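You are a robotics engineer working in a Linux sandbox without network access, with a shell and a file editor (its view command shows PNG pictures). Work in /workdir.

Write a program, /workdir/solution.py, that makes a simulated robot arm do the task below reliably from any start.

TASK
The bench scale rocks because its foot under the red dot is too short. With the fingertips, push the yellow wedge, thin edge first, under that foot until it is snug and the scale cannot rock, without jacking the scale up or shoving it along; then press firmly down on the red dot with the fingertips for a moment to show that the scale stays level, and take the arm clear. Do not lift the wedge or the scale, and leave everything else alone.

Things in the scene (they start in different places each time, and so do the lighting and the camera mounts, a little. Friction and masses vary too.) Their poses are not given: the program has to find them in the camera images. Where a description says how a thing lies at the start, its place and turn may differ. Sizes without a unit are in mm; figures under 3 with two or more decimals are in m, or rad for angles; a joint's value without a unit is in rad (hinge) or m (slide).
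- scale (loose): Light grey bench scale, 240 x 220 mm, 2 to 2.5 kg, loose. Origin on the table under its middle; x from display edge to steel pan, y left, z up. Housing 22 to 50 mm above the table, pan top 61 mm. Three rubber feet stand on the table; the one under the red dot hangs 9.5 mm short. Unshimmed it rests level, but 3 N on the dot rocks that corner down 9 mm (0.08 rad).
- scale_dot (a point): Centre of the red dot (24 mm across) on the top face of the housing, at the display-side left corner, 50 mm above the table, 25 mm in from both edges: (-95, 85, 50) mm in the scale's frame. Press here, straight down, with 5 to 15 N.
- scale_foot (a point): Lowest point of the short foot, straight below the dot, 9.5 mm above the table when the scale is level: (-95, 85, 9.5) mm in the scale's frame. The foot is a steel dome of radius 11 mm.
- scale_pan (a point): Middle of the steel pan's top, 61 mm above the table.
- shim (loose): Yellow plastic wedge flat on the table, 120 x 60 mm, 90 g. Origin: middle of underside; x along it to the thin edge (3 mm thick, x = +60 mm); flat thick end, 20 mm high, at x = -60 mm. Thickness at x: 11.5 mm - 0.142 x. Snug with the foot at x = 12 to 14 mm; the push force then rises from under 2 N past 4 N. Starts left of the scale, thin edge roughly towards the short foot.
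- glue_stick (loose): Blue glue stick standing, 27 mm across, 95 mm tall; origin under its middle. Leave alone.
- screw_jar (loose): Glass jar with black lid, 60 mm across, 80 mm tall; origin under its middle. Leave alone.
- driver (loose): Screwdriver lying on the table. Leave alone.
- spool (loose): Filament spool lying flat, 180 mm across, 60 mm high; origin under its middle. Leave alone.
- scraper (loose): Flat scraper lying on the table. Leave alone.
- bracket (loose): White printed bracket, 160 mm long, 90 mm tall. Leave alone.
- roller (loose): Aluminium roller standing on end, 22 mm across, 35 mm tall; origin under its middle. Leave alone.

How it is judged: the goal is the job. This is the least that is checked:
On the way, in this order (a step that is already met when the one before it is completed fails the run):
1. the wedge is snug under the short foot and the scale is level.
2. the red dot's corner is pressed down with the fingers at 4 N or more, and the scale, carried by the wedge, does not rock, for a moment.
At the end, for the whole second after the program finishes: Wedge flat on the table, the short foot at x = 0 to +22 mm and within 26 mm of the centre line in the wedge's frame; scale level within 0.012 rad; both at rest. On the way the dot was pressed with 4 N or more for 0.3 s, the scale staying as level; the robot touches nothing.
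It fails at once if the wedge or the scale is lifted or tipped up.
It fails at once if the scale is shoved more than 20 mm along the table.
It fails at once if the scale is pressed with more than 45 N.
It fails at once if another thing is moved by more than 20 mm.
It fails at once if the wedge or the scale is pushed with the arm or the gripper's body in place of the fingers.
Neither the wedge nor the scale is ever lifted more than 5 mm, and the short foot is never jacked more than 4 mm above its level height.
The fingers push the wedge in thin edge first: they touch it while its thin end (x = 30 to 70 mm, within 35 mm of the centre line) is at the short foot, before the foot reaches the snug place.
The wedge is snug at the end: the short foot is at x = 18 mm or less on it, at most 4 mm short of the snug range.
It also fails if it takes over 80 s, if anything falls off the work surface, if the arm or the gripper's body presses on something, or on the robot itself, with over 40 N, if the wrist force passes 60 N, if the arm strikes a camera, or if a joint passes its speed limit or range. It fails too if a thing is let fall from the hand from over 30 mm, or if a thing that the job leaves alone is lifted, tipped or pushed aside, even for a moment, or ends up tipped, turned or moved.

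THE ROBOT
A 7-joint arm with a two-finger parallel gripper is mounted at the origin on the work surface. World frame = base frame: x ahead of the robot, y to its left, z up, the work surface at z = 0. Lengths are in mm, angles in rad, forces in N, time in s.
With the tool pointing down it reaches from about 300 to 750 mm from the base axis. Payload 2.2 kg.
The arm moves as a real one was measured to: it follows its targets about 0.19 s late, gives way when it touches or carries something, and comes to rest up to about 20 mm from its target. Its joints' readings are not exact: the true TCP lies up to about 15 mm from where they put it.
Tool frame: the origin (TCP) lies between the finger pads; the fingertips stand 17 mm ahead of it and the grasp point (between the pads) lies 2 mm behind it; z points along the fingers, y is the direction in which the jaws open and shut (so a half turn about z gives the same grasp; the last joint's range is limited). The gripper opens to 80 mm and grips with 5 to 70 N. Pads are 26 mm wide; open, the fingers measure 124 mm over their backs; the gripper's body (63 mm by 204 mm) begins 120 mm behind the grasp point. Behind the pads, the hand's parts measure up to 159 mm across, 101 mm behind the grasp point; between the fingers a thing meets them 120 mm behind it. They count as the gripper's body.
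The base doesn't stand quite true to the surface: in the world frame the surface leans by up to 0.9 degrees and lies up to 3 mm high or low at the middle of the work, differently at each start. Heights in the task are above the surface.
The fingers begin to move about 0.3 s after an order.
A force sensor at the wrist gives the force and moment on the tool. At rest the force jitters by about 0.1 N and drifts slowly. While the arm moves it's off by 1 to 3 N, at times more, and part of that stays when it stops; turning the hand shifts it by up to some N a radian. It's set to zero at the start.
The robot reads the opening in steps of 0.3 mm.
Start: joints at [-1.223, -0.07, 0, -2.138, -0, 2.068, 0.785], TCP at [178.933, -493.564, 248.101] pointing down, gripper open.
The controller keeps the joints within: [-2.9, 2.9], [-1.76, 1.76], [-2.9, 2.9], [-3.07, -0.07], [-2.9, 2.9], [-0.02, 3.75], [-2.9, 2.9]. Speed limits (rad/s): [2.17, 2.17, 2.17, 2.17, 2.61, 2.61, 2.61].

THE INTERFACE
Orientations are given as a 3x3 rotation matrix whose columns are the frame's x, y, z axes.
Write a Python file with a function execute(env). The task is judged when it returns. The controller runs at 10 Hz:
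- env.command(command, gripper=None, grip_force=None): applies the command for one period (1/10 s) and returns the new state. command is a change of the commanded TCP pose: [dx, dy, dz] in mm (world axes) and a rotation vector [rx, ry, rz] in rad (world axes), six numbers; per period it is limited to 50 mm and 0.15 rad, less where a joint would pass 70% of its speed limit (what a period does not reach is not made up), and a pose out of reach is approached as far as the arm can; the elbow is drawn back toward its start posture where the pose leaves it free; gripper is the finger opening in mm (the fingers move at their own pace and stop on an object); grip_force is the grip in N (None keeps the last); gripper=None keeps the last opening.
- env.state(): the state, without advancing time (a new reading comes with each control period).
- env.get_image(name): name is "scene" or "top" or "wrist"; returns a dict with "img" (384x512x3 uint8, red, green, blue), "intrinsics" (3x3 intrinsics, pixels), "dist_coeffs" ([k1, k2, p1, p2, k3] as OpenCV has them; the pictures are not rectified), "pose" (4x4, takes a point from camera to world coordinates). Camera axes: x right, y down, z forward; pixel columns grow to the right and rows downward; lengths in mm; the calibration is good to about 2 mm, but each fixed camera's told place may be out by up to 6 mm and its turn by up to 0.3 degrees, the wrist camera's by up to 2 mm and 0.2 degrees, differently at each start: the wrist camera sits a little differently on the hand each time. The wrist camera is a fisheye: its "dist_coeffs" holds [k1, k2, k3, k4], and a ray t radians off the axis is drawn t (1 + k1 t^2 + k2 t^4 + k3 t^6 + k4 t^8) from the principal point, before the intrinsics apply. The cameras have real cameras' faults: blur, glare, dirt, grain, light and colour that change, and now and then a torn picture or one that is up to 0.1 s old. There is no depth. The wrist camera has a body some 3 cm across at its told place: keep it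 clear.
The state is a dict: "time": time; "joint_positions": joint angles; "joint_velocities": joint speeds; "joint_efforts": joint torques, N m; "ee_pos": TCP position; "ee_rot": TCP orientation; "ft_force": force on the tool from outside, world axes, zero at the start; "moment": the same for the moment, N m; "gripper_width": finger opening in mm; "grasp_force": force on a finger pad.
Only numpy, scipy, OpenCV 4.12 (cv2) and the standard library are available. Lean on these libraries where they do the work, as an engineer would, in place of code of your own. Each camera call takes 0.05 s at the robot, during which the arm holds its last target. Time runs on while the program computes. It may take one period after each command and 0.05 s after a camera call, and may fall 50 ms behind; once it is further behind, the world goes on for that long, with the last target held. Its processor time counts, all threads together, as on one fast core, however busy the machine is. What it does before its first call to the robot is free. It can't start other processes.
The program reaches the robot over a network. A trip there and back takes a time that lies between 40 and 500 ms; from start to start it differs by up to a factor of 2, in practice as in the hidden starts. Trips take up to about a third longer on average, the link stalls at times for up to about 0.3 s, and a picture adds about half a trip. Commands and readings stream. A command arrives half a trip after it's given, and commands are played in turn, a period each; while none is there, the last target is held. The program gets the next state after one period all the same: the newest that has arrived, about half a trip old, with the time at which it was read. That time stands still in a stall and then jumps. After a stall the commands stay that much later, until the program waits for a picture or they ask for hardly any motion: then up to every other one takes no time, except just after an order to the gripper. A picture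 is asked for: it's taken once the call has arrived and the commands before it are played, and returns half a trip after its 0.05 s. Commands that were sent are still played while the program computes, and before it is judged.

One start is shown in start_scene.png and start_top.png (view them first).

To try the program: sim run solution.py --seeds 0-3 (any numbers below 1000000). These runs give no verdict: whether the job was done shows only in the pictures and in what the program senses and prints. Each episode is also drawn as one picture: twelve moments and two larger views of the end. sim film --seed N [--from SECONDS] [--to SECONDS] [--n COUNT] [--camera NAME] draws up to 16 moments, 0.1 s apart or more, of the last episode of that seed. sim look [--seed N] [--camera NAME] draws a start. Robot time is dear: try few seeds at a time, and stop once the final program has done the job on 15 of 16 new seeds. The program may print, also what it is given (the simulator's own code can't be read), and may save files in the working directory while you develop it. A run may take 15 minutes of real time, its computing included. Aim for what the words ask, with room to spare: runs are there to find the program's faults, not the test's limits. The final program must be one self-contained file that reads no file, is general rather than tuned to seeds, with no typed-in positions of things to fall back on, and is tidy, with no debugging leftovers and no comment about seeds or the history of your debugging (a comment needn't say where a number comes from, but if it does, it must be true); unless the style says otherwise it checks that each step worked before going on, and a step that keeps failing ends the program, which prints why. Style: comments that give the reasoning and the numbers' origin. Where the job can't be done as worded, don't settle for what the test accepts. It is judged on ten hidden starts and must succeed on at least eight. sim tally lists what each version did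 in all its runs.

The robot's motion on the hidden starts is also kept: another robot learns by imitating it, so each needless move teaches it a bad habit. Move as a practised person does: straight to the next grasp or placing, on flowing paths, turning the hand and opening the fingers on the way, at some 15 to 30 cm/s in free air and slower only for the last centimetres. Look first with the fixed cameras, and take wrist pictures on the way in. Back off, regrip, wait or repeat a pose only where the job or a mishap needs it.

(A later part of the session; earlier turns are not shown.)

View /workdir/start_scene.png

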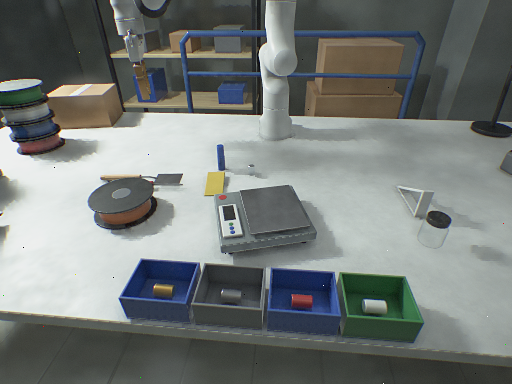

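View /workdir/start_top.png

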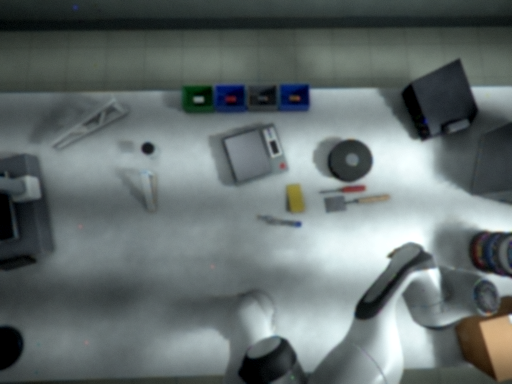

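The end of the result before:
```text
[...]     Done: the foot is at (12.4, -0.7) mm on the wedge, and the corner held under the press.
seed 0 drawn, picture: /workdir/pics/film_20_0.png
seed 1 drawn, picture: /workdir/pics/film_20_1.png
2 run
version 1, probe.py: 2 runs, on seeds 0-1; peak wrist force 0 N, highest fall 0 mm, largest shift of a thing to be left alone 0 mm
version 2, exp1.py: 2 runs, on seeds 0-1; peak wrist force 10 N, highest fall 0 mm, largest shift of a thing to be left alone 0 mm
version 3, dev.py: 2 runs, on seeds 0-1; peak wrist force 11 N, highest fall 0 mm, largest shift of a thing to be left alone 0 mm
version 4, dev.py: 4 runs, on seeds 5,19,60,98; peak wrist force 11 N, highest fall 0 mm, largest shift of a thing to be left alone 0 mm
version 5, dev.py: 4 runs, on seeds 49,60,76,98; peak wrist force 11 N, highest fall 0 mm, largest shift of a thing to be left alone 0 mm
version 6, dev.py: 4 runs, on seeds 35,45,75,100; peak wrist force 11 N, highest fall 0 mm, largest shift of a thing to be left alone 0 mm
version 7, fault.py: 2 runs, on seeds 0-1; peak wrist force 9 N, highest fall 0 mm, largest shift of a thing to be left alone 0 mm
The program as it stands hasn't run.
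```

```bash
cd /workdir; cat solution.py; awk 'length>110' solution.py
```

```text
"""Shim the bench scale's short foot with the wedge, then press the red dot.

The shut fingers form a slim chisel. Its 26 mm wide back pushes the wedge's thick end along a
line, which steers the wedge, and it needs little room among the things standing behind it.

  1. The fixed cameras find the wedge and the dot roughly.
  2. One wrist picture on the way in gives them, and the table's height, in the arm's own
     coordinates, so that the errors of the joint readings drop out.
  3. The fingers land behind the wedge and push it along an arc that brings the foot onto its
     centre line. A picture before the last centimetres corrects the aim.
  4. The push ends when the force says snug; a picture on the way to the dot confirms it.
  5. The fingers press the dot, check that the corner does not sink, and leave.

Units: mm, rad, N, s.
"""
from collections import deque
from dataclasses import dataclass, replace

import cv2
import numpy as np
from scipy.interpolate import BPoly
from scipy.ndimage import map_coordinates
from scipy.optimize import least_squares
from scipy.spatial.transform import Rotation

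UP = np.array([0.0, 0.0, 1.0])
PERIOD = 0.1

# From the task's description.
HALF_LENGTH, HALF_WIDTH, THICK, THIN = 60.0, 30.0, 20.0, 3.0
DOT_HEIGHT, DOT_DIAMETER = 50.0, 24.0
SNUG_X = 13.0           # the foot's place along the wedge when snug
TIP_AHEAD = 17.0        # fingertips ahead of the TCP
START_POSITION = np.array([178.933, -493.564, 248.101])
START_JOINTS = np.array([-1.223, -0.07, 0.0, -2.138, 0.0, 2.068, 0.785])


class Failure(Exception):
    """A step did not work and cannot be put right."""


def turn(yaw):
    return Rotation.from_rotvec(UP * yaw)


def wrap(angle):
    return (angle + np.pi) % (2 * np.pi) - np.pi


# ---------------------------------------------------------------- seeing

# The shut fingers as they stand in every wrist picture, with some pixels of margin.
FINGER_OUTLINE = np.array([(279, 200), (305, 212), (350, 240), (386, 280), (386, 384), (214, 384),
                           (214, 280), (226, 244), (256, 213)], np.int32)


class View:
    """One picture, as maps of colour, with its camera's geometry."""

    def __init__(self, env, name):
        picture = env.get_image(name)
        self.lens = cv2.fisheye if name == "wrist" else cv2
        self.K = np.asarray(picture["intrinsics"], float)
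        self.D = np.asarray(picture["dist_coeffs"], float)
        pose = np.asarray(picture["pose"], float)
        self.R, self.eye = pose[:3, :3], pose[:3, 3]
        # White balance: the middle of every picture is mostly grey table and scale.
        rgb = picture["img"].astype(np.float32)
        rgb /= np.maximum(np.median(rgb[100:250:3, 110:400:3].reshape(-1, 3), axis=0), 1)
        # Ratios of the channels ignore shadows; the 0.06 keeps black pixels from being all noise.
        r, g, b = cv2.split(rgb)
        self.sharp_yellow = (r + g - 2 * b) / (r + g + 0.06)
        r, g, b = cv2.split(np.log(cv2.GaussianBlur(rgb, (0, 0), 0.8) + 0.06))
        self.yellow = np.minimum(r, g) - b
        self.red = r - np.maximum(g, b) - np.maximum(g - b, 0)      # not the orange fingers
        self.colourful = np.maximum(np.abs(r - g), np.abs(g - b))
        self.unblocked = np.ones(rgb.shape[:2], np.uint8)
        if name == "wrist":
            cv2.fillPoly(self.unblocked, [FINGER_OUTLINE], 0)

    def project(self, points):
        local = (np.reshape(points, (-1, 1, 3)) - self.eye) @ self.R
        return self.lens.projectPoints(local, np.zeros(3), np.zeros(3), self.K, self.D)[0][:, 0]

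    def hit(self, pixels, height):
        """Where the pixels' rays meet a level plane."""
        flat = self.lens.undistortPoints(pixels.reshape(-1, 1, 2).astype(float), self.K, self.D)
        rays = np.c_[flat[:, 0], np.ones(len(flat))] @ self.R.T
        return self.eye + rays * (height - self.eye[2]) / rays[:, 2:]


@dataclass
class Layout:
    """The wedge's frame, whose origin also gives the table's height, and the dot's centre."""
    origin: np.ndarray
    yaw: float
    dot: np.ndarray

    def world(self, points):
        return self.origin + turn(self.yaw).apply(points)

    def local(self, points):
        return turn(-self.yaw).apply(points - self.origin)

    @property
    def foot(self):
        """The short foot's x and y in the wedge's frame: it is straight below the dot."""
        return self.local(self.dot)[:2]


def patches(view, colour, threshold, height):
    """The points of each patch of a colour on a level plane, with their long axis and (width,
    length), the strongest patch first. A patch is cut at half its own strength, so that blur does
    not change its size."""
    _, labels, stats, _ = cv2.connectedComponentsWithStats((colour > threshold).astype(np.uint8))
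    found = []
    for label in 1 + np.flatnonzero(stats[1:, cv2.CC_STAT_AREA] >= 8):
        x, y, w, h, _ = stats[label]
        values = np.where(labels[y:y + h, x:x + w] == label, colour[y:y + h, x:x + w], 0)
        strength = np.percentile(values[values > 0], 85)
        pixels = np.argwhere(values > strength / 2)[:, ::-1] + (x, y)
        if len(pixels) >= 6:
            points = view.hit(pixels, height)[:, :2]
            variances, axes = np.linalg.eigh(np.cov(points.T))
            found.append((strength, (points, axes[:, 1], np.sqrt(12 * np.abs(variances)))))
    return [patch for _, patch in sorted(found, key=lambda item: -item[0])]


def find_wedges(view):
    """Middle and long axis of yellow patches within reach that could be the wedge, best first."""
    found = [(np.abs(size - (2 * HALF_WIDTH, 2 * HALF_LENGTH)).sum(), points.mean(axis=0), axis)
             for points, axis, size in patches(view, view.yellow * view.unblocked, 0.22, (THICK + THIN) / 2)]
    return [(middle, axis) for misfit, middle, axis in sorted(found, key=lambda item: item[0])
            if misfit < 60 and 250 < np.linalg.norm(middle) < 850]


def find_dots(view, height, threshold=0.2):
    """Centres of red patches of the dot's size that have grey round them, unlike the red thing in
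    a blue bin. The enclosing circle holds for a partly hidden dot too."""
    angles = np.linspace(0, 2 * np.pi, 16, endpoint=False)
    ring = 0.9 * DOT_DIAMETER * np.c_[np.cos(angles), np.sin(angles), 0 * angles]
    dots = []
    for points, _, (width, length) in patches(view, view.red, threshold, height):
        if width > 0.35 * DOT_DIAMETER and 0.6 * DOT_DIAMETER < length < 1.6 * DOT_DIAMETER:
            centre = np.r_[cv2.minEnclosingCircle(points.astype(np.float32))[0], height]
            around = map_coordinates(view.colourful, view.project(centre + ring).T[::-1], order=0)
            if np.percentile(around, 35) < 0.25:
                dots.append(centre)
    return dots


def pair_up(wedges, dots):
    """The layout of the first wedge and dot that point roughly at each other, or None. The dot
    lies beyond the thin edge, which tells the wedge's two ends apart. The limits are some 40 mm
    wider than the starts vary."""
    for middle, axis in wedges:
        for dot in dots:
            along = axis * np.sign(axis @ (dot[:2] - middle))
            layout = Layout(np.r_[middle, 0.0], np.arctan2(along[1], along[0]), dot)
            if HALF_LENGTH < layout.foot[0] < 190 and abs(layout.foot[1]) < 95:
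                return layout
    return None


def survey(env):
    """Rough layout. The top camera sees the whole wedge; the sharper scene camera sees the dot
    better. A dot that both see comes first, but each can stand in for the other."""
    for _ in range(3):
        top, scene = View(env, "top"), View(env, "scene")
        dots, top_dots = find_dots(scene, DOT_HEIGHT), find_dots(top, DOT_HEIGHT, threshold=0.12)
        agreed = [dot for dot in dots if any(np.linalg.norm(dot - other) < 30 for other in top_dots)]
        layout = pair_up(find_wedges(top) + find_wedges(scene), agreed + dots + top_dots)
        if layout is not None:
            return layout
    raise Failure("the fixed cameras do not show the wedge pointing at the red dot")


# The wedge's outline shows 0.2 mm inside its nominal size (found by comparing heights with touches).
WEDGE_CORNERS = np.array([(x, y, z) for x, top in ((0.2 - HALF_LENGTH, THICK), (HALF_LENGTH - 0.2, THIN))
                          for y in (0.2 - HALF_WIDTH, HALF_WIDTH - 0.2) for z in (0.0, top)])


def outline(view, layout):
    """Points (wedge frame) along the wedge's visible outline, their pixels and outward normals."""
    local = (layout.world(WEDGE_CORNERS) - view.eye) @ view.R
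    order = cv2.convexHull((local[:, :2] / local[:, 2:]).astype(np.float32), returnPoints=False)
    hull = WEDGE_CORNERS[order[:, 0]]
    points, tangents = [], []
    for a, b in zip(hull, np.roll(hull, -1, axis=0)):
        length = np.linalg.norm(b - a)
        if length > 2 * THICK:
            for s in np.arange(4, length - 3, 2.0):
                points.append(a + (b - a) * s / length)
                tangents.append((b - a) / length)
    points = np.array(points)
    pixels = view.project(layout.world(points))
    normals = (view.project(layout.world(points + tangents)) - pixels) @ [[0, -1], [1, 0]]
    normals /= np.linalg.norm(normals, axis=1, keepdims=True)
    # Leave out what the fingers hide, and what the housing may: its edge is 25 mm before the
    # dot, more where the wedge meets it askew.
    eye = layout.local(view.eye)
    at_housing = points + (eye - points) * (DOT_HEIGHT - points[:, 2:]) / (eye[2] - points[:, 2:])
    seen = np.maximum(points[:, 0], at_housing[:, 0]) < layout.foot[0] - 36
    seen &= map_coordinates(view.unblocked, pixels.T[::-1], order=0) > 0
    return points[seen], pixels[seen], normals[seen]


def find_edges(view, pixels, normals, reach):
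    """Offsets along the normals at which yellow falls to half; NaN where it does not fall."""
    steps = np.arange(-reach - 3, reach + 3.1, 0.5)
    probes = pixels[:, None] + normals[:, None] * steps[:, None]
    sharp, smooth = (map_coordinates(image, [probes[..., 1], probes[..., 0]], order=1)
                     for image in (view.sharp_yellow, view.yellow))
    offsets = np.full(len(pixels), np.nan)
    for i, (line, tint) in enumerate(zip(sharp, smooth)):
        fall = (tint[:-8] - tint[8:])[2:-2]
        k = 6 + np.argmax(fall)
        inside, outside = line[k - 6:k - 3].mean(), line[k + 4:k + 7].mean()
        if fall.max() > 0.2 and inside > outside:
            covered = np.clip((line[k - 4:k + 5] - outside) / (inside - outside), 0, 1)
            offsets[i] = steps[k - 4] + 0.5 * (covered.sum() - 0.5)
    return offsets


def fit_wedge(view, guess, doubt):
    """Fit the wedge's outline, coarse to fine; None if it does not fit. doubt is how far the
    guess may be out in x, y, height and yaw. The wedge's known size gives its distance, and so
    the table's height."""
    def layout_of(x):
        return Layout(x[:3], x[3], guess.dot)

    x = start = np.r_[guess.origin, guess.yaw]
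    for reach in (14, 6, 4):
        points, pixels, normals = outline(view, layout_of(x))
        offsets = find_edges(view, pixels, normals, reach)
        found = np.isfinite(offsets)
        if found.sum() < 12:
            return None
        points, pixels, normals = points[found], pixels[found], normals[found]
        edges = pixels + normals * offsets[found, None]
        # A side seen at a grazing angle loses colour, so its edge is as unsure as it is wide.
        tops = np.c_[points[:, :2], np.interp(points[:, 0], (-HALF_LENGTH, HALF_LENGTH), (THICK, THIN))]
        unsure = 1 + 0.6 * np.abs(((view.project(layout_of(x).world(tops)) - pixels) * normals).sum(axis=1))

        def residuals(x):
            gaps = ((view.project(layout_of(x).world(points)) - edges) * normals).sum(axis=1)
            return np.r_[gaps / unsure, (x - start) / doubt]

        fit = least_squares(residuals, x, x_scale=(1, 1, 1, 0.01), loss="soft_l1", f_scale=reach / 4,
                            max_nfev=12, xtol=1e-5)
        x = fit.x
    return layout_of(x) if np.sum(np.abs(fit.fun[:-4]) < 1.0) > 0.65 * len(found) else None


def look(arm, guess, first=False):
    """The layout from a wrist picture, or None; a spoiled picture is taken again. At the first
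    look the guess may be 25 mm out and the whole wedge shows, so it is found afresh and gives the
    table's height. Later much of it is hidden: the height is kept, the push has set the yaw, and
    it is sought afresh only if it is not where the fingers should have left it."""
    for _ in range(4 if first else 2):
        view = arm.picture()
        layout = None if first else fit_wedge(view, guess, (5, 5, 0.05, 0.02))
        if layout is None:
            rough = pair_up(find_wedges(view), find_dots(view, DOT_HEIGHT))
            if rough is not None and abs(wrap(rough.yaw - guess.yaw)) < 0.7:
                rough.yaw = guess.yaw + wrap(rough.yaw - guess.yaw)
                layout = fit_wedge(view, rough, (30, 30, 10, 0.5))
            elif first:
                layout = fit_wedge(view, guess, (30, 30, 10, 0.5))
        if layout is not None:
            for dot in find_dots(view, layout.origin[2] + DOT_HEIGHT):
                if np.linalg.norm(dot - guess.dot) < 45:
                    return replace(layout, dot=dot)
    return None


# ---------------------------------------------------------------- moving

# The arm's links (a, d, twist in quarter turns; a Panda's), which reproduce its reported TCP.
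LINKS = ((0, 333, 0), (0, 0, -1), (0, 316, 1), (82.5, 0, 1), (-82.5, 384, -1), (0, 0, 1), (88, 0, 1))
FLANGE, TCP = 107.0, 295.3
# Fitted to logged joint torques: the arm is a set of joint springs plus a spring at the flange,
# against dry friction and a steady bias. These, not noise, leave it 10 mm off its target.
JOINT_STIFFNESS = np.array([35.0, 30, 44, 24, 28, 24, 8])               # N m / rad
FLANGE_STIFFNESS = np.array([400.0, 400, 400, 16, 16, 16])              # N / m, N m / rad
FRICTION = np.array([0.65, 1.15, 0.75, 0.95, 0.68, 0.84, 0.45])         # N m
BIAS = np.array([-0.2, -2.0, 0.5, 0.5, -0.17, 0.13, 0.0])               # N m
MAX_TRIM = np.array([12, 12, 12, 0.04, 0.04, 0.04])
MM = np.array([1000.0, 1000, 1000, 1, 1, 1])


def kinematics(joints):
    """The TCP's pose, and the Jacobians (m, rad) of the flange and of the TCP."""
    R, p, axes, origins = np.eye(3), np.zeros(3), [], []
    for (a, d, twist), angle in zip(LINKS, joints):
        p = p + R[:, 0] * a
        if twist:
            R = R @ [[1, 0, 0], [0, 0, -twist], [0, twist, 0]]
        p = p + R[:, 2] * d
        c, s = np.cos(angle), np.sin(angle)
        R = R @ [[c, -s, 0], [s, c, 0], [0, 0, 1]]
        axes.append(R[:, 2])
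        origins.append(p)
    flange, tcp = (np.c_[np.cross(axes, p + R[:, 2] * length - origins) / 1000, axes].T
                   for length in (FLANGE, TCP))
    return (p + R[:, 2] * TCP, Rotation.from_matrix(R) * turn(-np.pi / 4)), flange, tcp


def difference(a, b):
    """The six-number step that takes pose b to pose a; a pose is (position, Rotation)."""
    return np.r_[a[0] - b[0], (a[1] * b[1].inv()).as_rotvec()]


class Arm:
    """Makes the fingertips follow 'hands': arrays (x, y, z, yaw, lean). x, y, z is the middle of
    the fingertips, yaw the direction that the pushing finger's back faces, and lean tips the top
    of the hand that way. quarter, a quarter turn either way, says which finger pushes."""

    def __init__(self, env, quarter):
        self.env, self.state, self.quarter = env, env.state(), quarter
        self.hand = np.r_[START_POSITION - UP * TIP_AHEAD, START_JOINTS[0] - quarter, 0.0]
        self.sent = self.pose_of(self.hand)
        self.targets = deque([self.sent] * 10, maxlen=10)   # of the last second
        self.forces = deque(maxlen=8)
        self.joints = START_JOINTS                          # for the target; readings come too late
        self.sliding = np.zeros(7)                          # each joint's direction of travel
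        self.trim = np.zeros(6)

    def pose_of(self, hand):
        rotation = Rotation.from_euler("ZY", hand[3:]) * Rotation.from_euler("ZX", [self.quarter, np.pi])
        return hand[:3] - rotation.apply(UP * TIP_AHEAD), rotation

    @property
    def tip(self):
        return self.state["ee_pos"] + np.asarray(self.state["ee_rot"])[:, 2] * TIP_AHEAD

    def straying(self):
        """The error across the path. Readings are 0.3 to 0.9 s behind the targets, so the pose
        is compared with the nearest point of the path of that time."""
        actual = self.state["ee_pos"], Rotation.from_matrix(self.state["ee_rot"])
        errors = np.array([difference(target, actual) for target in list(self.targets)[:-2]])
        starts, spans = errors[:-1], np.diff(errors, axis=0)
        shares = -(starts * spans)[:, :3].sum(axis=1) / ((spans[:, :3] ** 2).sum(axis=1) + 1e-9)
        nearest = starts + spans * np.clip(shares, 0, 1)[:, None]
        return nearest[np.argmin(np.linalg.norm(nearest[:, :3], axis=1))]

    def step(self, hand, trim=False, force=(0.0, 0.0, 0.0)):
        """One period towards a hand. The command leads the target by the springs' stretch that
        overcomes friction and exerts the force; with trim, what error is left is integrated."""
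        target = self.pose_of(hand)
        pose, flange, tcp = kinematics(self.joints)
        # Besides the step itself, the controller takes 6% a period off the elbow's swing (measured).
        swing = np.linalg.svd(tcp)[2][-1]
        travel = np.linalg.pinv(tcp) @ (difference(target, pose) / MM)
        travel += 0.06 * swing * (swing * (START_JOINTS - self.joints))[1:6].sum()
        self.joints = self.joints + travel
        # Friction reverses over a milliradian and a few periods, so the command does not chatter.
        self.sliding = np.clip(self.sliding + np.clip(travel / 0.0006, -0.8, 0.8), -1, 1)
        if trim:
            # A gain of 0.1 a period stays damped with five or six periods of delay.
            self.trim = np.clip(self.trim + 0.1 * self.straying(), -MAX_TRIM, MAX_TRIM)
        stiffness = np.diag(JOINT_STIFFNESS) + flange.T @ (FLANGE_STIFFNESS[:, None] * flange)
        torque = FRICTION * self.sliding + BIAS + tcp[:3].T @ force
        lead = MM * (tcp @ np.linalg.solve(stiffness, torque)) + self.trim
        command = target[0] + lead[:3], Rotation.from_rotvec(lead[3:]) * target[1]
        self.state = self.env.command(difference(command, self.sent), gripper=0.0, grip_force=20.0)
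        self.hand, self.sent = hand, command
        self.targets.append(target)
        self.forces.append(self.state["ft_force"])

    def follow(self, path, speeds, trim=True):
        for hand in timed(path, speeds):
            self.step(hand, trim)

    def bear(self, direction, force, periods):
        """Bear on what the fingers have just come to, until the force has been felt for some
        periods. The force is fed forward and then raised by only 0.25 N a period, so late
        readings overshoot it by 1 to 2 N at most. Returns the force, how far the fingers went
        on after the first 1.5 N and how far past their target they are; None if nothing resists."""
        zero = np.median(self.forces, axis=0)               # readings from just before the touch
        effort, held, touch = 0.0, 0, None
        for period in range(35):
            effort += force / 4 if period < 4 else 0.25 * (held == 0)
            self.step(self.hand, force=direction * effort)
            felt, depth = (zero - self.forces[-1]) @ direction, (self.tip - self.hand[:3]) @ direction
            if touch is None and felt > 1.5:
                touch = depth
            held = held + 1 if felt > (0.85 * force if held else force) else 0
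            if held >= periods:
                return felt, depth - touch, depth
            if depth > 12:
                break
        return None

    def picture(self):
        view = View(self.env, "wrist")
        self.state = self.env.state()
        self.targets.extend([self.targets[-1]] * 4)         # the target is held meanwhile
        return view


def curve(*controls):
    """Hands along the Bezier curve with the given control hands."""
    return BPoly(np.array(controls)[:, None], [0, 1])(np.linspace(0, 1, 60))


def timed(path, speeds, acceleration=500.0):
    """One hand per period along a path, from rest to rest, within a speed limit for each point.
    A radian of turning counts as 200 mm, which keeps the joints far below their limits."""
    gaps = np.linalg.norm(np.diff(path, axis=0) * (1, 1, 1, 200, 200), axis=1) + 1e-6
    speeds = np.r_[0.0, np.broadcast_to(speeds, len(path))[1:-1], 0.0]
    for i, gap in enumerate(gaps):
        speeds[i + 1] = min(speeds[i + 1], np.sqrt(speeds[i] ** 2 + 2 * acceleration * gap))
    for i, gap in reversed(list(enumerate(gaps))):
        speeds[i] = min(speeds[i], np.sqrt(speeds[i + 1] ** 2 + 2 * acceleration * gap))
    spans = 2 * gaps / (speeds[:-1] + speeds[1:])
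    ends = np.cumsum(spans)
    times = np.linspace(0, ends[-1], int(np.ceil(ends[-1] / PERIOD)) + 1)[1:]
    i = np.minimum(np.searchsorted(ends, times), len(gaps) - 1)
    t = times - (ends - spans)[i]
    shares = (speeds[i] + (speeds[i + 1] - speeds[i]) * t / (2 * spans[i])) * t / gaps[i]
    return path[i] + (path[i + 1] - path[i]) * shares[:, None]


# ---------------------------------------------------------------- the job

LOOK_HEIGHT = 125.0     # fingertips pass 30 mm above the tallest thing, the glue stick
PUSH_HEIGHT = 8.0       # below half way up the thick end: better to graze the table than ride over
FINGER_BACK = 5.5       # fingertips to thick end while pushing, measured in wrist pictures
LANDING_GAP = 6.0       # things stand as near as 30 mm behind the wedge
LANDING_LEAN = 0.25     # about the fingers' taper, so they take no more room higher up
LAST_STRETCH = 24.0     # enough to steer out the 10 mm that the long push may be off
CENTROID_X = -15.0      # of the wedge's section
SPREAD = 3400.0         # mm^2: mean square distance along it from there to the edges it rests on
SNUG_FORCE = 2.7        # with the wedge's sliding friction and the overshoot, just past 4 N
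PRESS_FORCE = 7.5       # with the overshoot, near the middle of the 5 to 15 N asked for


def slide(layout, steer, distance):
    """The layout after a push. Pushing b mm to the right of the centre line balances the table's
    friction when b = SPREAD * curvature + (centroid to thick end) * sideways drift, both to the
    left. Half of b = steer goes to each, as they move the foot across about equally well."""
    curvature, drift = steer / 2 / SPREAD, steer / 2 / (HALF_LENGTH + CENTROID_X)
    angle = curvature * distance
    chord = turn(angle / 2).apply([1, drift, 0]) * distance * np.sinc(angle / (2 * np.pi))
    centroid = np.array([CENTROID_X, 0, 0])
    return Layout(layout.world(centroid + chord - turn(angle).apply(centroid)), layout.yaw + angle, layout.dot)


def plan_push(layout):
    """The steer and distance that bring the foot to the snug place on the centre line."""
    fit = least_squares(lambda x: slide(layout, *x).foot - (SNUG_X, 0), [0.0, layout.foot[0] - SNUG_X],
                        xtol=1e-3, ftol=1e-3)
    return fit.x


def behind(layout, offset, gap=0.0, lean=0.0, height=PUSH_HEIGHT):
    """The hand behind the thick end, offset mm left of the centre line."""
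    x = -HALF_LENGTH - FINGER_BACK - gap - (THICK - PUSH_HEIGHT) * np.tan(lean)
    return np.r_[layout.world([x, offset, height]), layout.yaw, lean]


def finger_offset(steer):
    """The fingers' 26 mm line of contact should straddle the balance point. That lies nearer the
    middle than steer when the sloping finger also bears down on the thick end."""
    return -np.clip(0.65 * steer, -17, 17)


def choose_finger(layout):
    """Either finger can push: take the one that leaves the wrist within a quarter turn of its
    start. Returns the layout, its yaw unwrapped for that turn, and the Arm's quarter."""
    bearing = np.arctan2(layout.origin[1], layout.origin[0])
    tool_yaw = bearing + wrap(2 * (layout.yaw + np.pi / 2 - bearing)) / 2
    quarter = np.copysign(np.pi / 2, wrap(tool_yaw - layout.yaw))
    return replace(layout, yaw=tool_yaw - quarter), quarter


def approach(arm, layout):
    """Fly to above the landing place, shutting the fingers and turning the hand on the way."""
    above = behind(layout, finger_offset(plan_push(layout)[0]), LANDING_GAP, LANDING_LEAN, LOOK_HEIGHT)
    path = curve(arm.hand, above + (0, 0, 45, 0, 0), above)
    arm.follow(path, np.interp(np.linalg.norm(path - above, axis=1), (0, 70), (35, 290)), trim=False)


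def push_near(arm, layout):
    """Land behind the wedge and, in one sweep that brings the hand upright, push it to
    LAST_STRETCH short of snug. Returns the layout to be expected."""
    steer, distance = plan_push(layout)
    offset, distance = finger_offset(steer), max(distance - LAST_STRETCH, 1.0)
    # The aim is put right high up, above whatever stands near.
    high, low = (behind(layout, offset, LANDING_GAP, LANDING_LEAN, z) for z in (LOOK_HEIGHT - 15, PUSH_HEIGHT))
    landing = curve(arm.hand, high, high, low, low, low, behind(layout, offset, lean=LANDING_LEAN))
    shares = np.linspace(0, 1, 30)[1:]
    sweep = [behind(slide(layout, steer, distance * s), offset, lean=LANDING_LEAN * (1 - s)) for s in shares]
    speeds = np.r_[np.interp(landing[:, 2] - low[2], (5, 65), (45, 200)),
                   np.interp(distance * (1 - shares), (0, 20), (30, 90))]
    arm.follow(np.vstack([landing, sweep]), speeds)
    return slide(layout, steer, distance)


def push_snug(arm, layout):
    """Push slowly to the snug place and bear on the wedge. Returns the layout to be expected
    and whether the foot was felt."""
    offset = layout.local(arm.hand[:3])[1]
    steer = np.clip(plan_push(layout)[0], -offset - 12, -offset + 12)   # within the line of contact
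    snug = slide(layout, steer, layout.foot[0] - SNUG_X)
    end = behind(snug, offset)
    end[3] = arm.hand[3] + snug.yaw - layout.yaw
    path = curve(arm.hand, end)
    arm.follow(path, np.interp(np.linalg.norm(path - end, axis=1), (4, 16), (25, 50)))
    return snug, arm.bear(turn(snug.yaw).apply([1, 0, 0]), SNUG_FORCE, periods=2) is not None


def hop(layout, low, high):
    """The arc from a hand behind the wedge, back off it and over the housing, to a high hand."""
    back, up = np.r_[turn(layout.yaw).apply([-1, 0, 0]), 0, 0], np.r_[UP, 0, 0]
    return curve(low, low + 12 * back + 10 * up, low + 4 * back + 80 * up, high + 8 * up, high)


def go_over_dot(arm, layout):
    """Stop 30 mm above the dot, where the camera sees the whole thick end, which the fingers
    hide while they push, and 10 mm away from the camera, so that they do not hide the dot."""
    above = np.r_[layout.dot + turn(arm.hand[3] + arm.quarter).apply([-10, 0, 30]), arm.hand[3:]]
    path = hop(layout, arm.hand, above)
    arm.follow(path, np.interp(np.linalg.norm(path - above, axis=1), (0, 35), (30, 180)))


def press_dot(arm, layout):
    """Press the dot. Returns whether the corner held: unshimmed it would sink 9 mm, and the dot's
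    height is known to some 4 mm."""
    dot = np.r_[layout.dot, arm.hand[3:]]
    path = curve(arm.hand, dot + (0, 0, 15, 0, 0), dot)
    arm.follow(path, np.interp(path[:, 2] - dot[2], (4, 20), (30, 80)))
    result = arm.bear(-UP, PRESS_FORCE, periods=5)
    if result is None:
        return False
    force, sunk, depth = result
    print(f"Pressed the dot with {force:.1f} N; it gave {sunk:.1f} mm, {-depth:+.1f} mm from its seen height.")
    return sunk < 2.5 and depth < 7


def look_again(arm, expected):
    """Once the push has begun, the forces can do the checking if the pictures are no good."""
    layout = look(arm, expected)
    if layout is None:
        print("The wrist picture is unclear; going on by feel.")
    return layout or expected


def shim_and_test(arm, rough):
    """The job. If picture or press shows that the wedge is not snug, go back and push again."""
    approach(arm, rough)
    layout = look(arm, rough, first=True)
    if layout is None:
        raise Failure("the wrist camera does not show the wedge and the dot where they should be")
    layout = look_again(arm, push_near(arm, layout))
    for attempt in range(3):
        if attempt:
            low = behind(layout, finger_offset(plan_push(layout)[0]), LANDING_GAP)
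            arm.follow(hop(layout, low, arm.hand)[::-1], 120)
        layout, felt = push_snug(arm, layout)
        go_over_dot(arm, layout)
        layout = look_again(arm, layout)
        along, across = layout.foot
        place = f"the foot is at ({along:.1f}, {across:.1f}) mm on the wedge"
        if along < 0 or (along < 20 and abs(across) > HALF_WIDTH - 4):
            raise Failure(place + ", and pushing cannot put that right")
        # Pictures place the foot to some 2 mm, so without the force they must leave no doubt.
        if along < (SNUG_X + 3.5 if felt else SNUG_X - 1) and press_dot(arm, layout):
            print(f"Done: {place}, and the corner held under the press.")
            return
    raise Failure("three pushes did not make the wedge carry the corner; " + place)


def execute(env):
    arm = None
    try:
        rough, quarter = choose_finger(survey(env))
        arm = Arm(env, quarter)
        shim_and_test(arm, rough)
    except Failure as failure:
        print("Stopped:", failure)
    if arm is not None:
        arm.follow(curve(arm.hand, arm.hand + (0, 0, 120, 0, 0)), 220, trim=False)
    return Layout(layout.world(centroid + chord - turn(angle).apply(centroid)), layout.yaw + angle, layout.dot)
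    high, low = (behind(layout, offset, LANDING_GAP, LANDING_LEAN, z) for z in (LOOK_HEIGHT - 15, PUSH_HEIGHT))
    print(f"Pressed the dot with {force:.1f} N; it gave {sunk:.1f} mm, {-depth:+.1f} mm from its seen height.")
```

```bash
cd /workdir; python3 - <<'E'
s=open('solution.py').read()
def rep(a,b):
    global s
    assert a in s,a
    s=s.replace(a,b)
rep("np.linalg.norm(dot - guess.dot) < 45","np.linalg.norm(dot - layout.dot) < 45")
rep("The limits are some 40 mm\n    wider than the starts vary.","The limits leave some 30 mm\n    beyond how far the starts vary.")
rep("SNUG_FORCE = 2.7        # with the wedge's sliding friction and the overshoot, just past 4 N","SNUG_FORCE = 2.8        # with the wedge's sliding friction and the overshoot, the 4 N or so of snug")
rep("    return Layout(layout.world(centroid + chord - turn(angle).apply(centroid)), layout.yaw + angle, layout.dot)","    origin = layout.world(centroid + chord - turn(angle).apply(centroid))\n    return Layout(origin, layout.yaw + angle, layout.dot)")
rep("    high, low = (behind(layout, offset, LANDING_GAP, LANDING_LEAN, z) for z in (LOOK_HEIGHT - 15, PUSH_HEIGHT))","    high = behind(layout, offset, LANDING_GAP, LANDING_LEAN, LOOK_HEIGHT - 15)\n    low = behind(layout, offset, LANDING_GAP, LANDING_LEAN)")
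rep('f"Pressed the dot with {force:.1f} N; it gave {sunk:.1f} mm, {-depth:+.1f} mm from its seen height."','f"Pressed with {force:.1f} N: the dot gave {sunk:.1f} mm, {-depth:+.1f} mm from its seen height."')
rep("MAX_TRIM = np.array([12, 12, 12, 0.04, 0.04, 0.04])\nMM = np.array([1000.0, 1000, 1000, 1, 1, 1])","MAX_TRIM = np.array([12, 12, 12, 0.04, 0.04, 0.04])                     # about what friction can do\nMM = np.array([1000.0, 1000, 1000, 1, 1, 1])                            # a step in m, rad to mm, rad")
open('solution.py','w').write(s)
E
sim run solution.py --seeds 5000-5007 | sed 's/(forces smoothed.*limit)//' | grep -v "printed:"
```

```text
seed 5000: ran (14.51 s)
  peaks : {'wrist_N': 10.48, 'joint_speed': 0.3}
    Pressed with 10.0 N: the dot gave 0.3 mm, +4.0 mm from its seen height.
    Done: the foot is at (12.6, 2.1) mm on the wedge, and the corner held under the press.
seed 5001: ran (14.68 s)
  peaks : {'wrist_N': 9.39, 'joint_speed': 0.29}
    Pressed with 8.6 N: the dot gave 0.5 mm, +0.7 mm from its seen height.
    Done: the foot is at (12.3, -1.3) mm on the wedge, and the corner held under the press.
seed 5002: ran (15.0 s)
  peaks : {'wrist_N': 9.35, 'joint_speed': 0.29}
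    Pressed with 9.6 N: the dot gave 0.3 mm, +1.1 mm from its seen height.
    Done: the foot is at (12.1, 1.5) mm on the wedge, and the corner held under the press.
seed 5003: ran (16.11 s)
  peaks : {'wrist_N': 8.19, 'joint_speed': 0.25}
    Pressed with 8.0 N: the dot gave 0.5 mm, -2.8 mm from its seen height.
    Done: the foot is at (12.3, -0.1) mm on the wedge, and the corner held under the press.
seed 5004: ran (16.27 s)
  peaks : {'wrist_N': 8.66, 'joint_speed': 0.28}
    Pressed with 8.6 N: the dot gave 0.3 mm, -0.2 mm from its seen height.
    Done: the foot is at (13.5, 1.2) mm on the wedge, and the corner held under the press.
seed 5005: ran (15.11 s)
  peaks : {'wrist_N': 10.77, 'joint_speed': 0.31}
    Pressed with 10.5 N: the dot gave 0.1 mm, +2.1 mm from its seen height.
    Done: the foot is at (13.5, 0.7) mm on the wedge, and the corner held under the press.
seed 5006: ran (16.87 s)
  peaks : {'wrist_N': 8.29, 'joint_speed': 0.29}
    Pressed with 8.5 N: the dot gave 0.4 mm, -1.3 mm from its seen height.
    Done: the foot is at (13.5, -1.1) mm on the wedge, and the corner held under the press.
seed 5007: ran (14.92 s)
  peaks : {'wrist_N': 9.27, 'joint_speed': 0.24}
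    Pressed with 9.0 N: the dot gave 0.3 mm, +1.6 mm from its seen height.
    Done: the foot is at (13.1, 1.4) mm on the wedge, and the corner held under the press.
seed 5000 drawn, picture: /workdir/pics/film_28_5000.png
seed 5001 drawn, picture: /workdir/pics/film_28_5001.png
seed 5002 drawn, picture: /workdir/pics/film_28_5002.png
seed 5003 drawn, picture: /workdir/pics/film_28_5003.png
seed 5004 drawn, picture: /workdir/pics/film_28_5004.png
seed 5005 drawn, picture: /workdir/pics/film_28_5005.png
seed 5006 drawn, picture: /workdir/pics/film_28_5006.png
seed 5007 drawn, picture: /workdir/pics/film_28_5007.png
8 run
```

```bash
cd /workdir; sim run solution.py --seeds 5008-5015 | sed 's/(forces smoothed.*limit)//' | grep -v "printed:\|drawn"; sim tally | tail -2; ls pics | tail -17; sim film --seed 5000 --from 7 --to 14.5 --n 16 --camera wrist
```

View /workdir/pics/film_28_5003.png

```text
seed 5008: ran (14.01 s)
  peaks : {'wrist_N': 10.69, 'joint_speed': 0.21}
    Pressed with 9.6 N: the dot gave 0.3 mm, +0.5 mm from its seen height.
    Done: the foot is at (12.5, 0.7) mm on the wedge, and the corner held under the press.
seed 5009: ran (14.12 s)
  peaks : {'wrist_N': 10.25, 'joint_speed': 0.25}
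    Pressed with 9.4 N: the dot gave 0.4 mm, +0.6 mm from its seen height.
    Done: the foot is at (11.4, -0.5) mm on the wedge, and the corner held under the press.
seed 5010: ran (15.56 s)
  peaks : {'wrist_N': 8.8, 'joint_speed': 0.31}
    Pressed with 8.5 N: the dot gave 0.4 mm, -2.3 mm from its seen height.
    Done: the foot is at (11.7, -0.1) mm on the wedge, and the corner held under the press.
seed 5011: ran (15.15 s, 0.05 s of it while the program computed)
  peaks : {'wrist_N': 9.0, 'joint_speed': 0.19}
    Pressed with 8.7 N: the dot gave 0.4 mm, +1.0 mm from its seen height.
    Done: the foot is at (14.1, -2.5) mm on the wedge, and the corner held under the press.
seed 5012: ran (13.73 s)
  peaks : {'wrist_N': 11.05, 'joint_speed': 0.19}
    Pressed with 10.3 N: the dot gave 0.2 mm, +3.1 mm from its seen height.
    Done: the foot is at (12.5, 0.3) mm on the wedge, and the corner held under the press.
seed 5013: ran (14.87 s)
  peaks : {'wrist_N': 9.81, 'joint_speed': 0.29}
    Pressed with 9.3 N: the dot gave 0.4 mm, -0.3 mm from its seen height.
    Done: the foot is at (10.7, 0.7) mm on the wedge, and the corner held under the press.
seed 5014: ran (15.17 s)
  peaks : {'wrist_N': 9.45, 'joint_speed': 0.28}
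    Pressed with 9.3 N: the dot gave 0.4 mm, +0.2 mm from its seen height.
    Done: the foot is at (13.7, 0.9) mm on the wedge, and the corner held under the press.
seed 5015: ran (15.06 s)
  peaks : {'wrist_N': 8.57, 'joint_speed': 0.22}
    Pressed with 8.4 N: the dot gave 0.4 mm, -1.0 mm from its seen height.
    Done: the foot is at (14.1, 0.8) mm on the wedge, and the corner held under the press.
8 run
version 7, fault.py: 2 runs, on seeds 0-1; peak wrist force 9 N, highest fall 0 mm, largest shift of a thing to be left alone 0 mm
version 8, solution.py as it stands: 16 runs, on seeds 5000-5015; peak wrist force 11 N, highest fall 0 mm, largest shift of a thing to be left alone 0 mm
film_36_5008.png
film_36_5009.png
film_36_5010.png
film_36_5011.png
film_36_5012.png
film_36_5013.png
film_36_5014.png
film_36_5015.png
film_4_0.png
film_4_1.png
film_6_0.png
film_6_1.png
look_1.png
look_2.png
look_3.png
look_4.png
look_5.png
picture: /workdir/pics/part_0_5000.png
```

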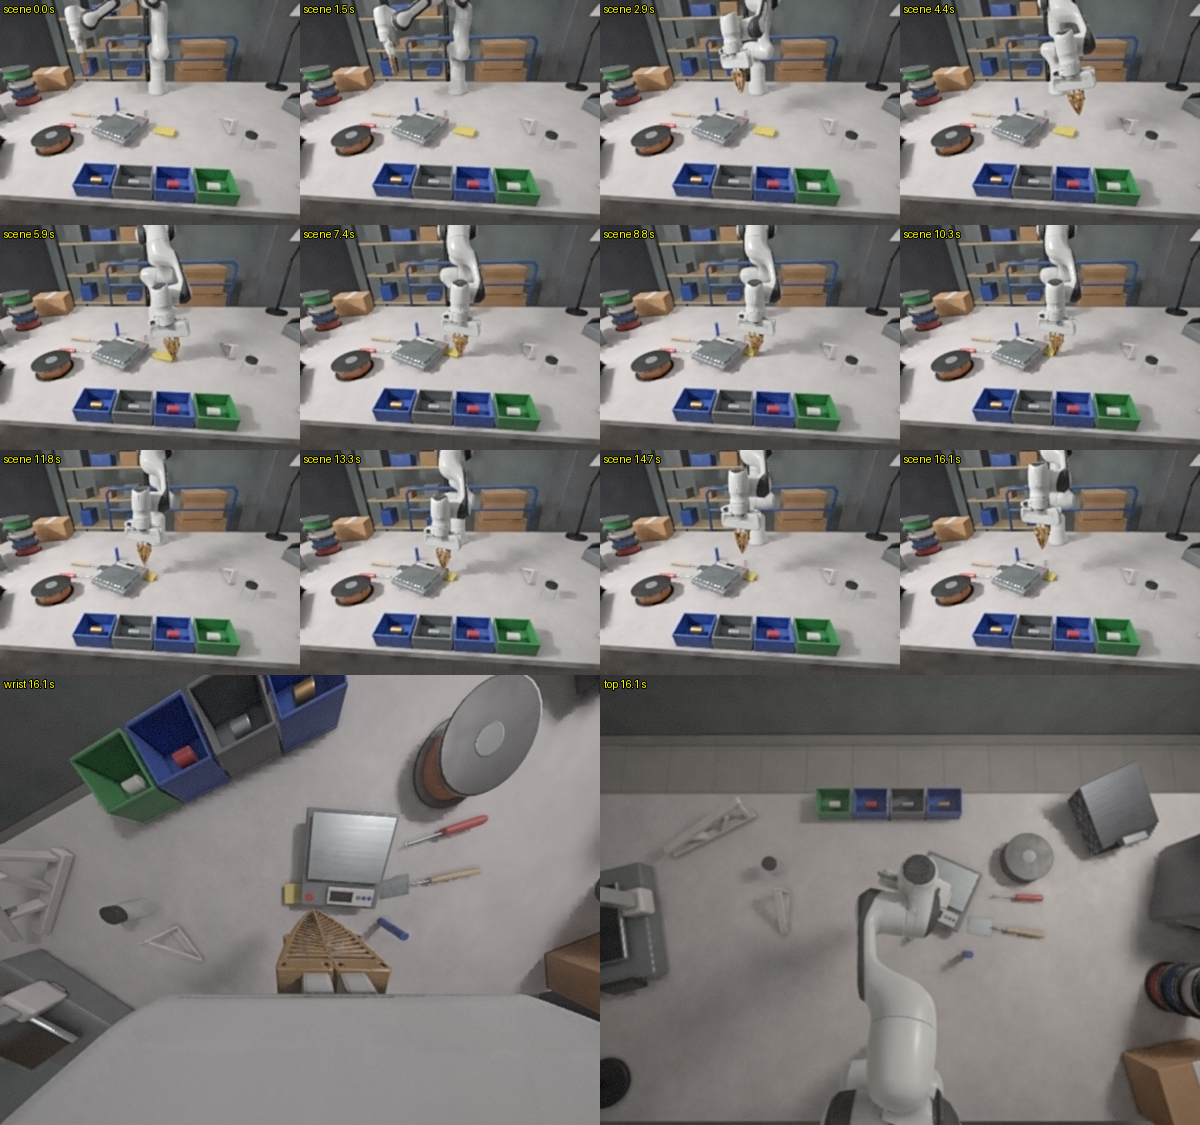

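```bash
cd /workdir; python3 -c "
import cv2,glob,numpy as np
fs=sorted(glob.glob('pics/film_*_50[01]?.png'),key=lambda f:f[-8:]);print(len(fs))
ims=[cv2.resize(cv2.imread(f)[800:980,190:440],None,fx=1.5,fy=1.5,interpolation=cv2.INTER_CUBIC) for f in fs]
cv2.imwrite('v.png',np.vstack([np.hstack(ims[i:i+4]) for i in range(0,16,4)]))"; grep -n "open(\|pickle\|seed" solution.py
```

View /workdir/v.png

View /workdir/pics/part_0_5000.png

```text
16
```

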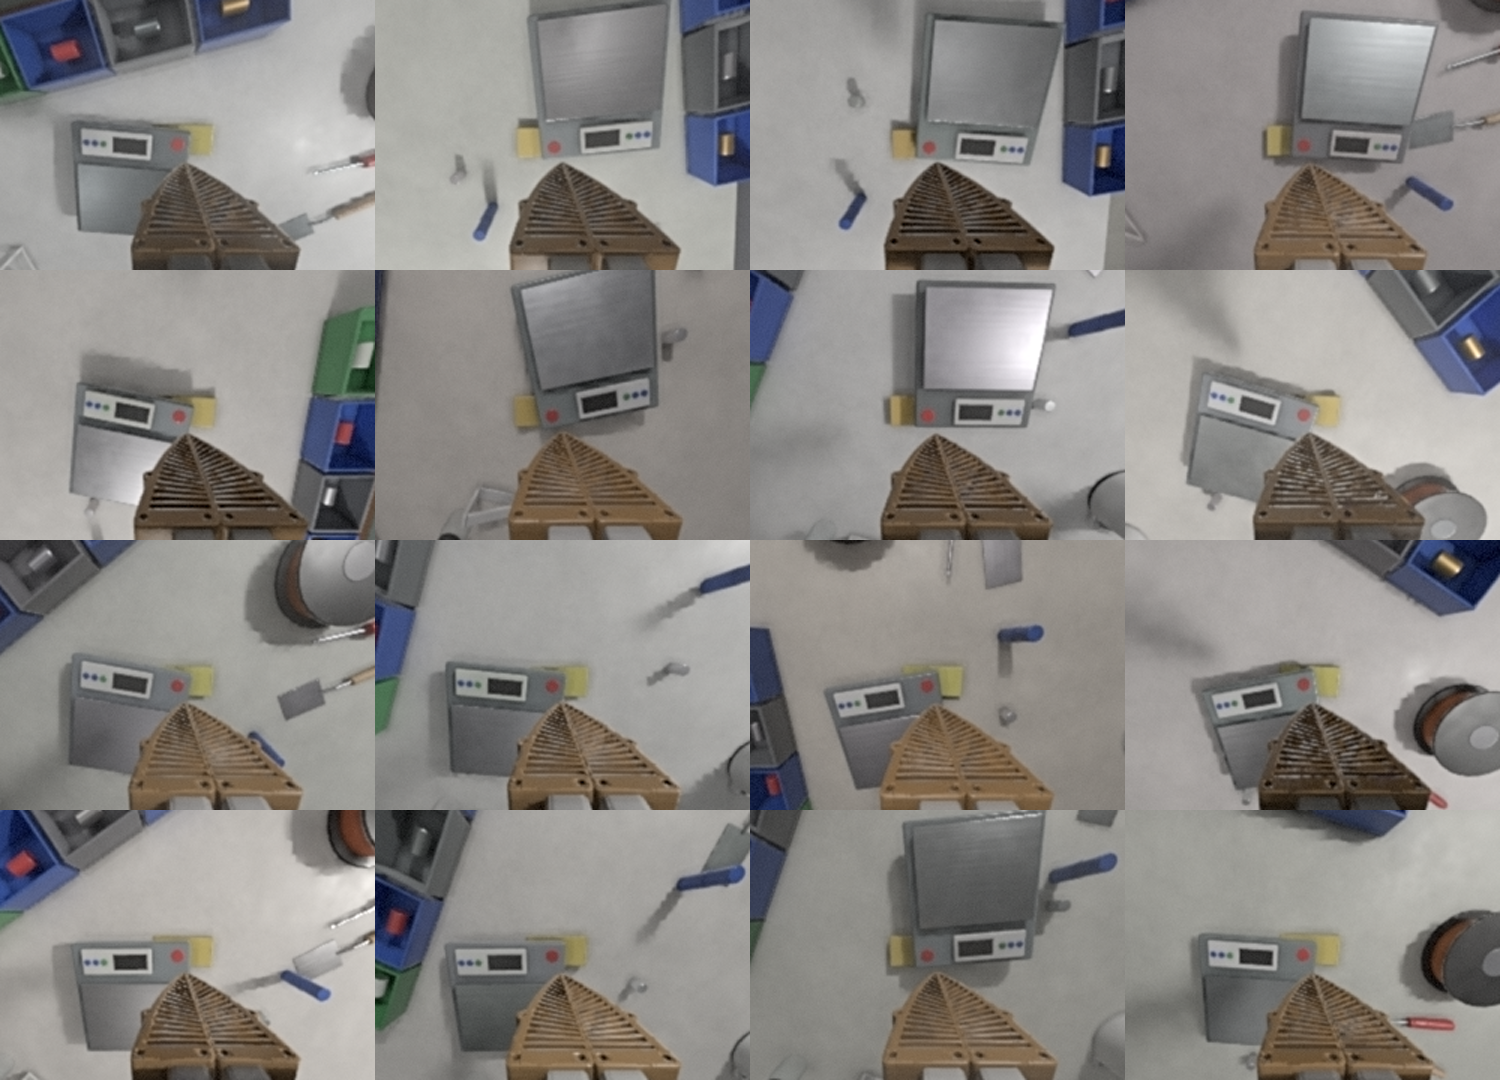

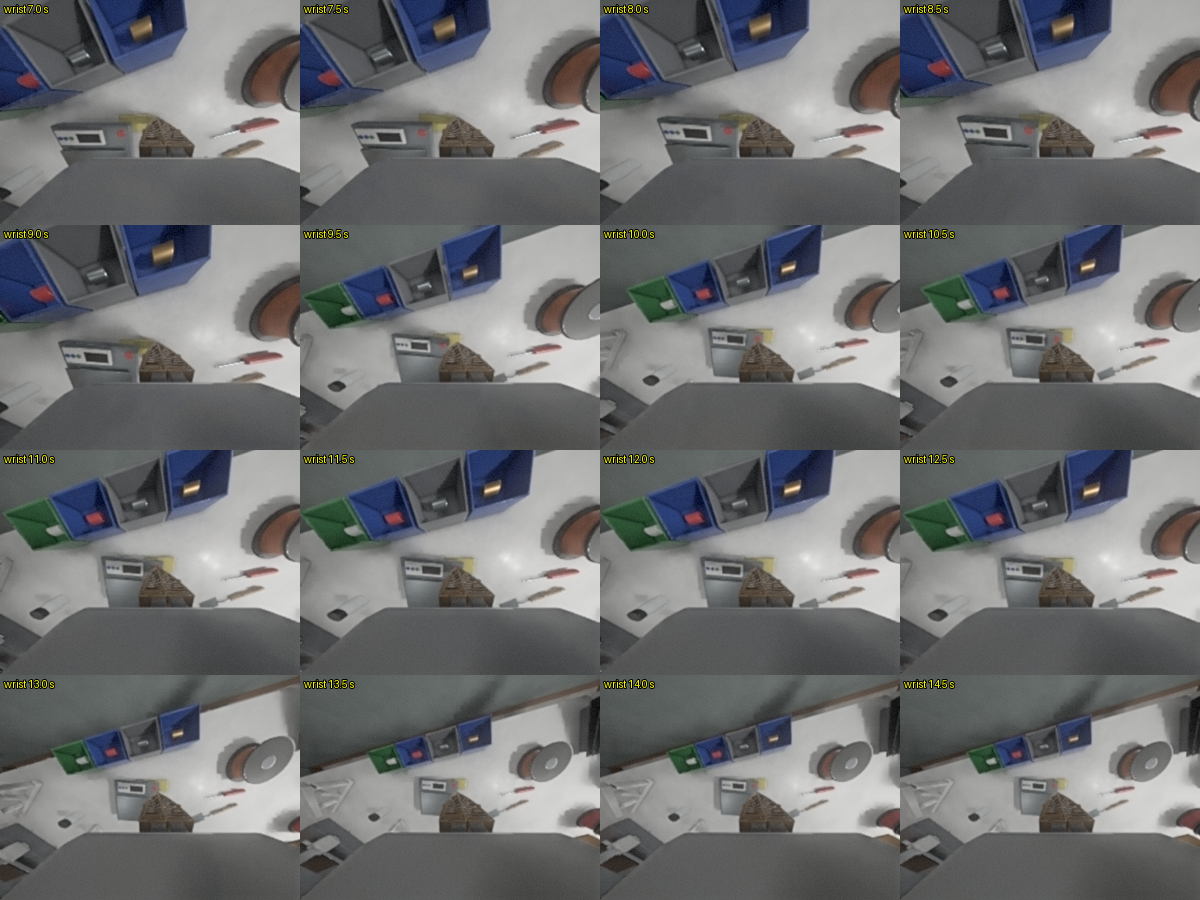

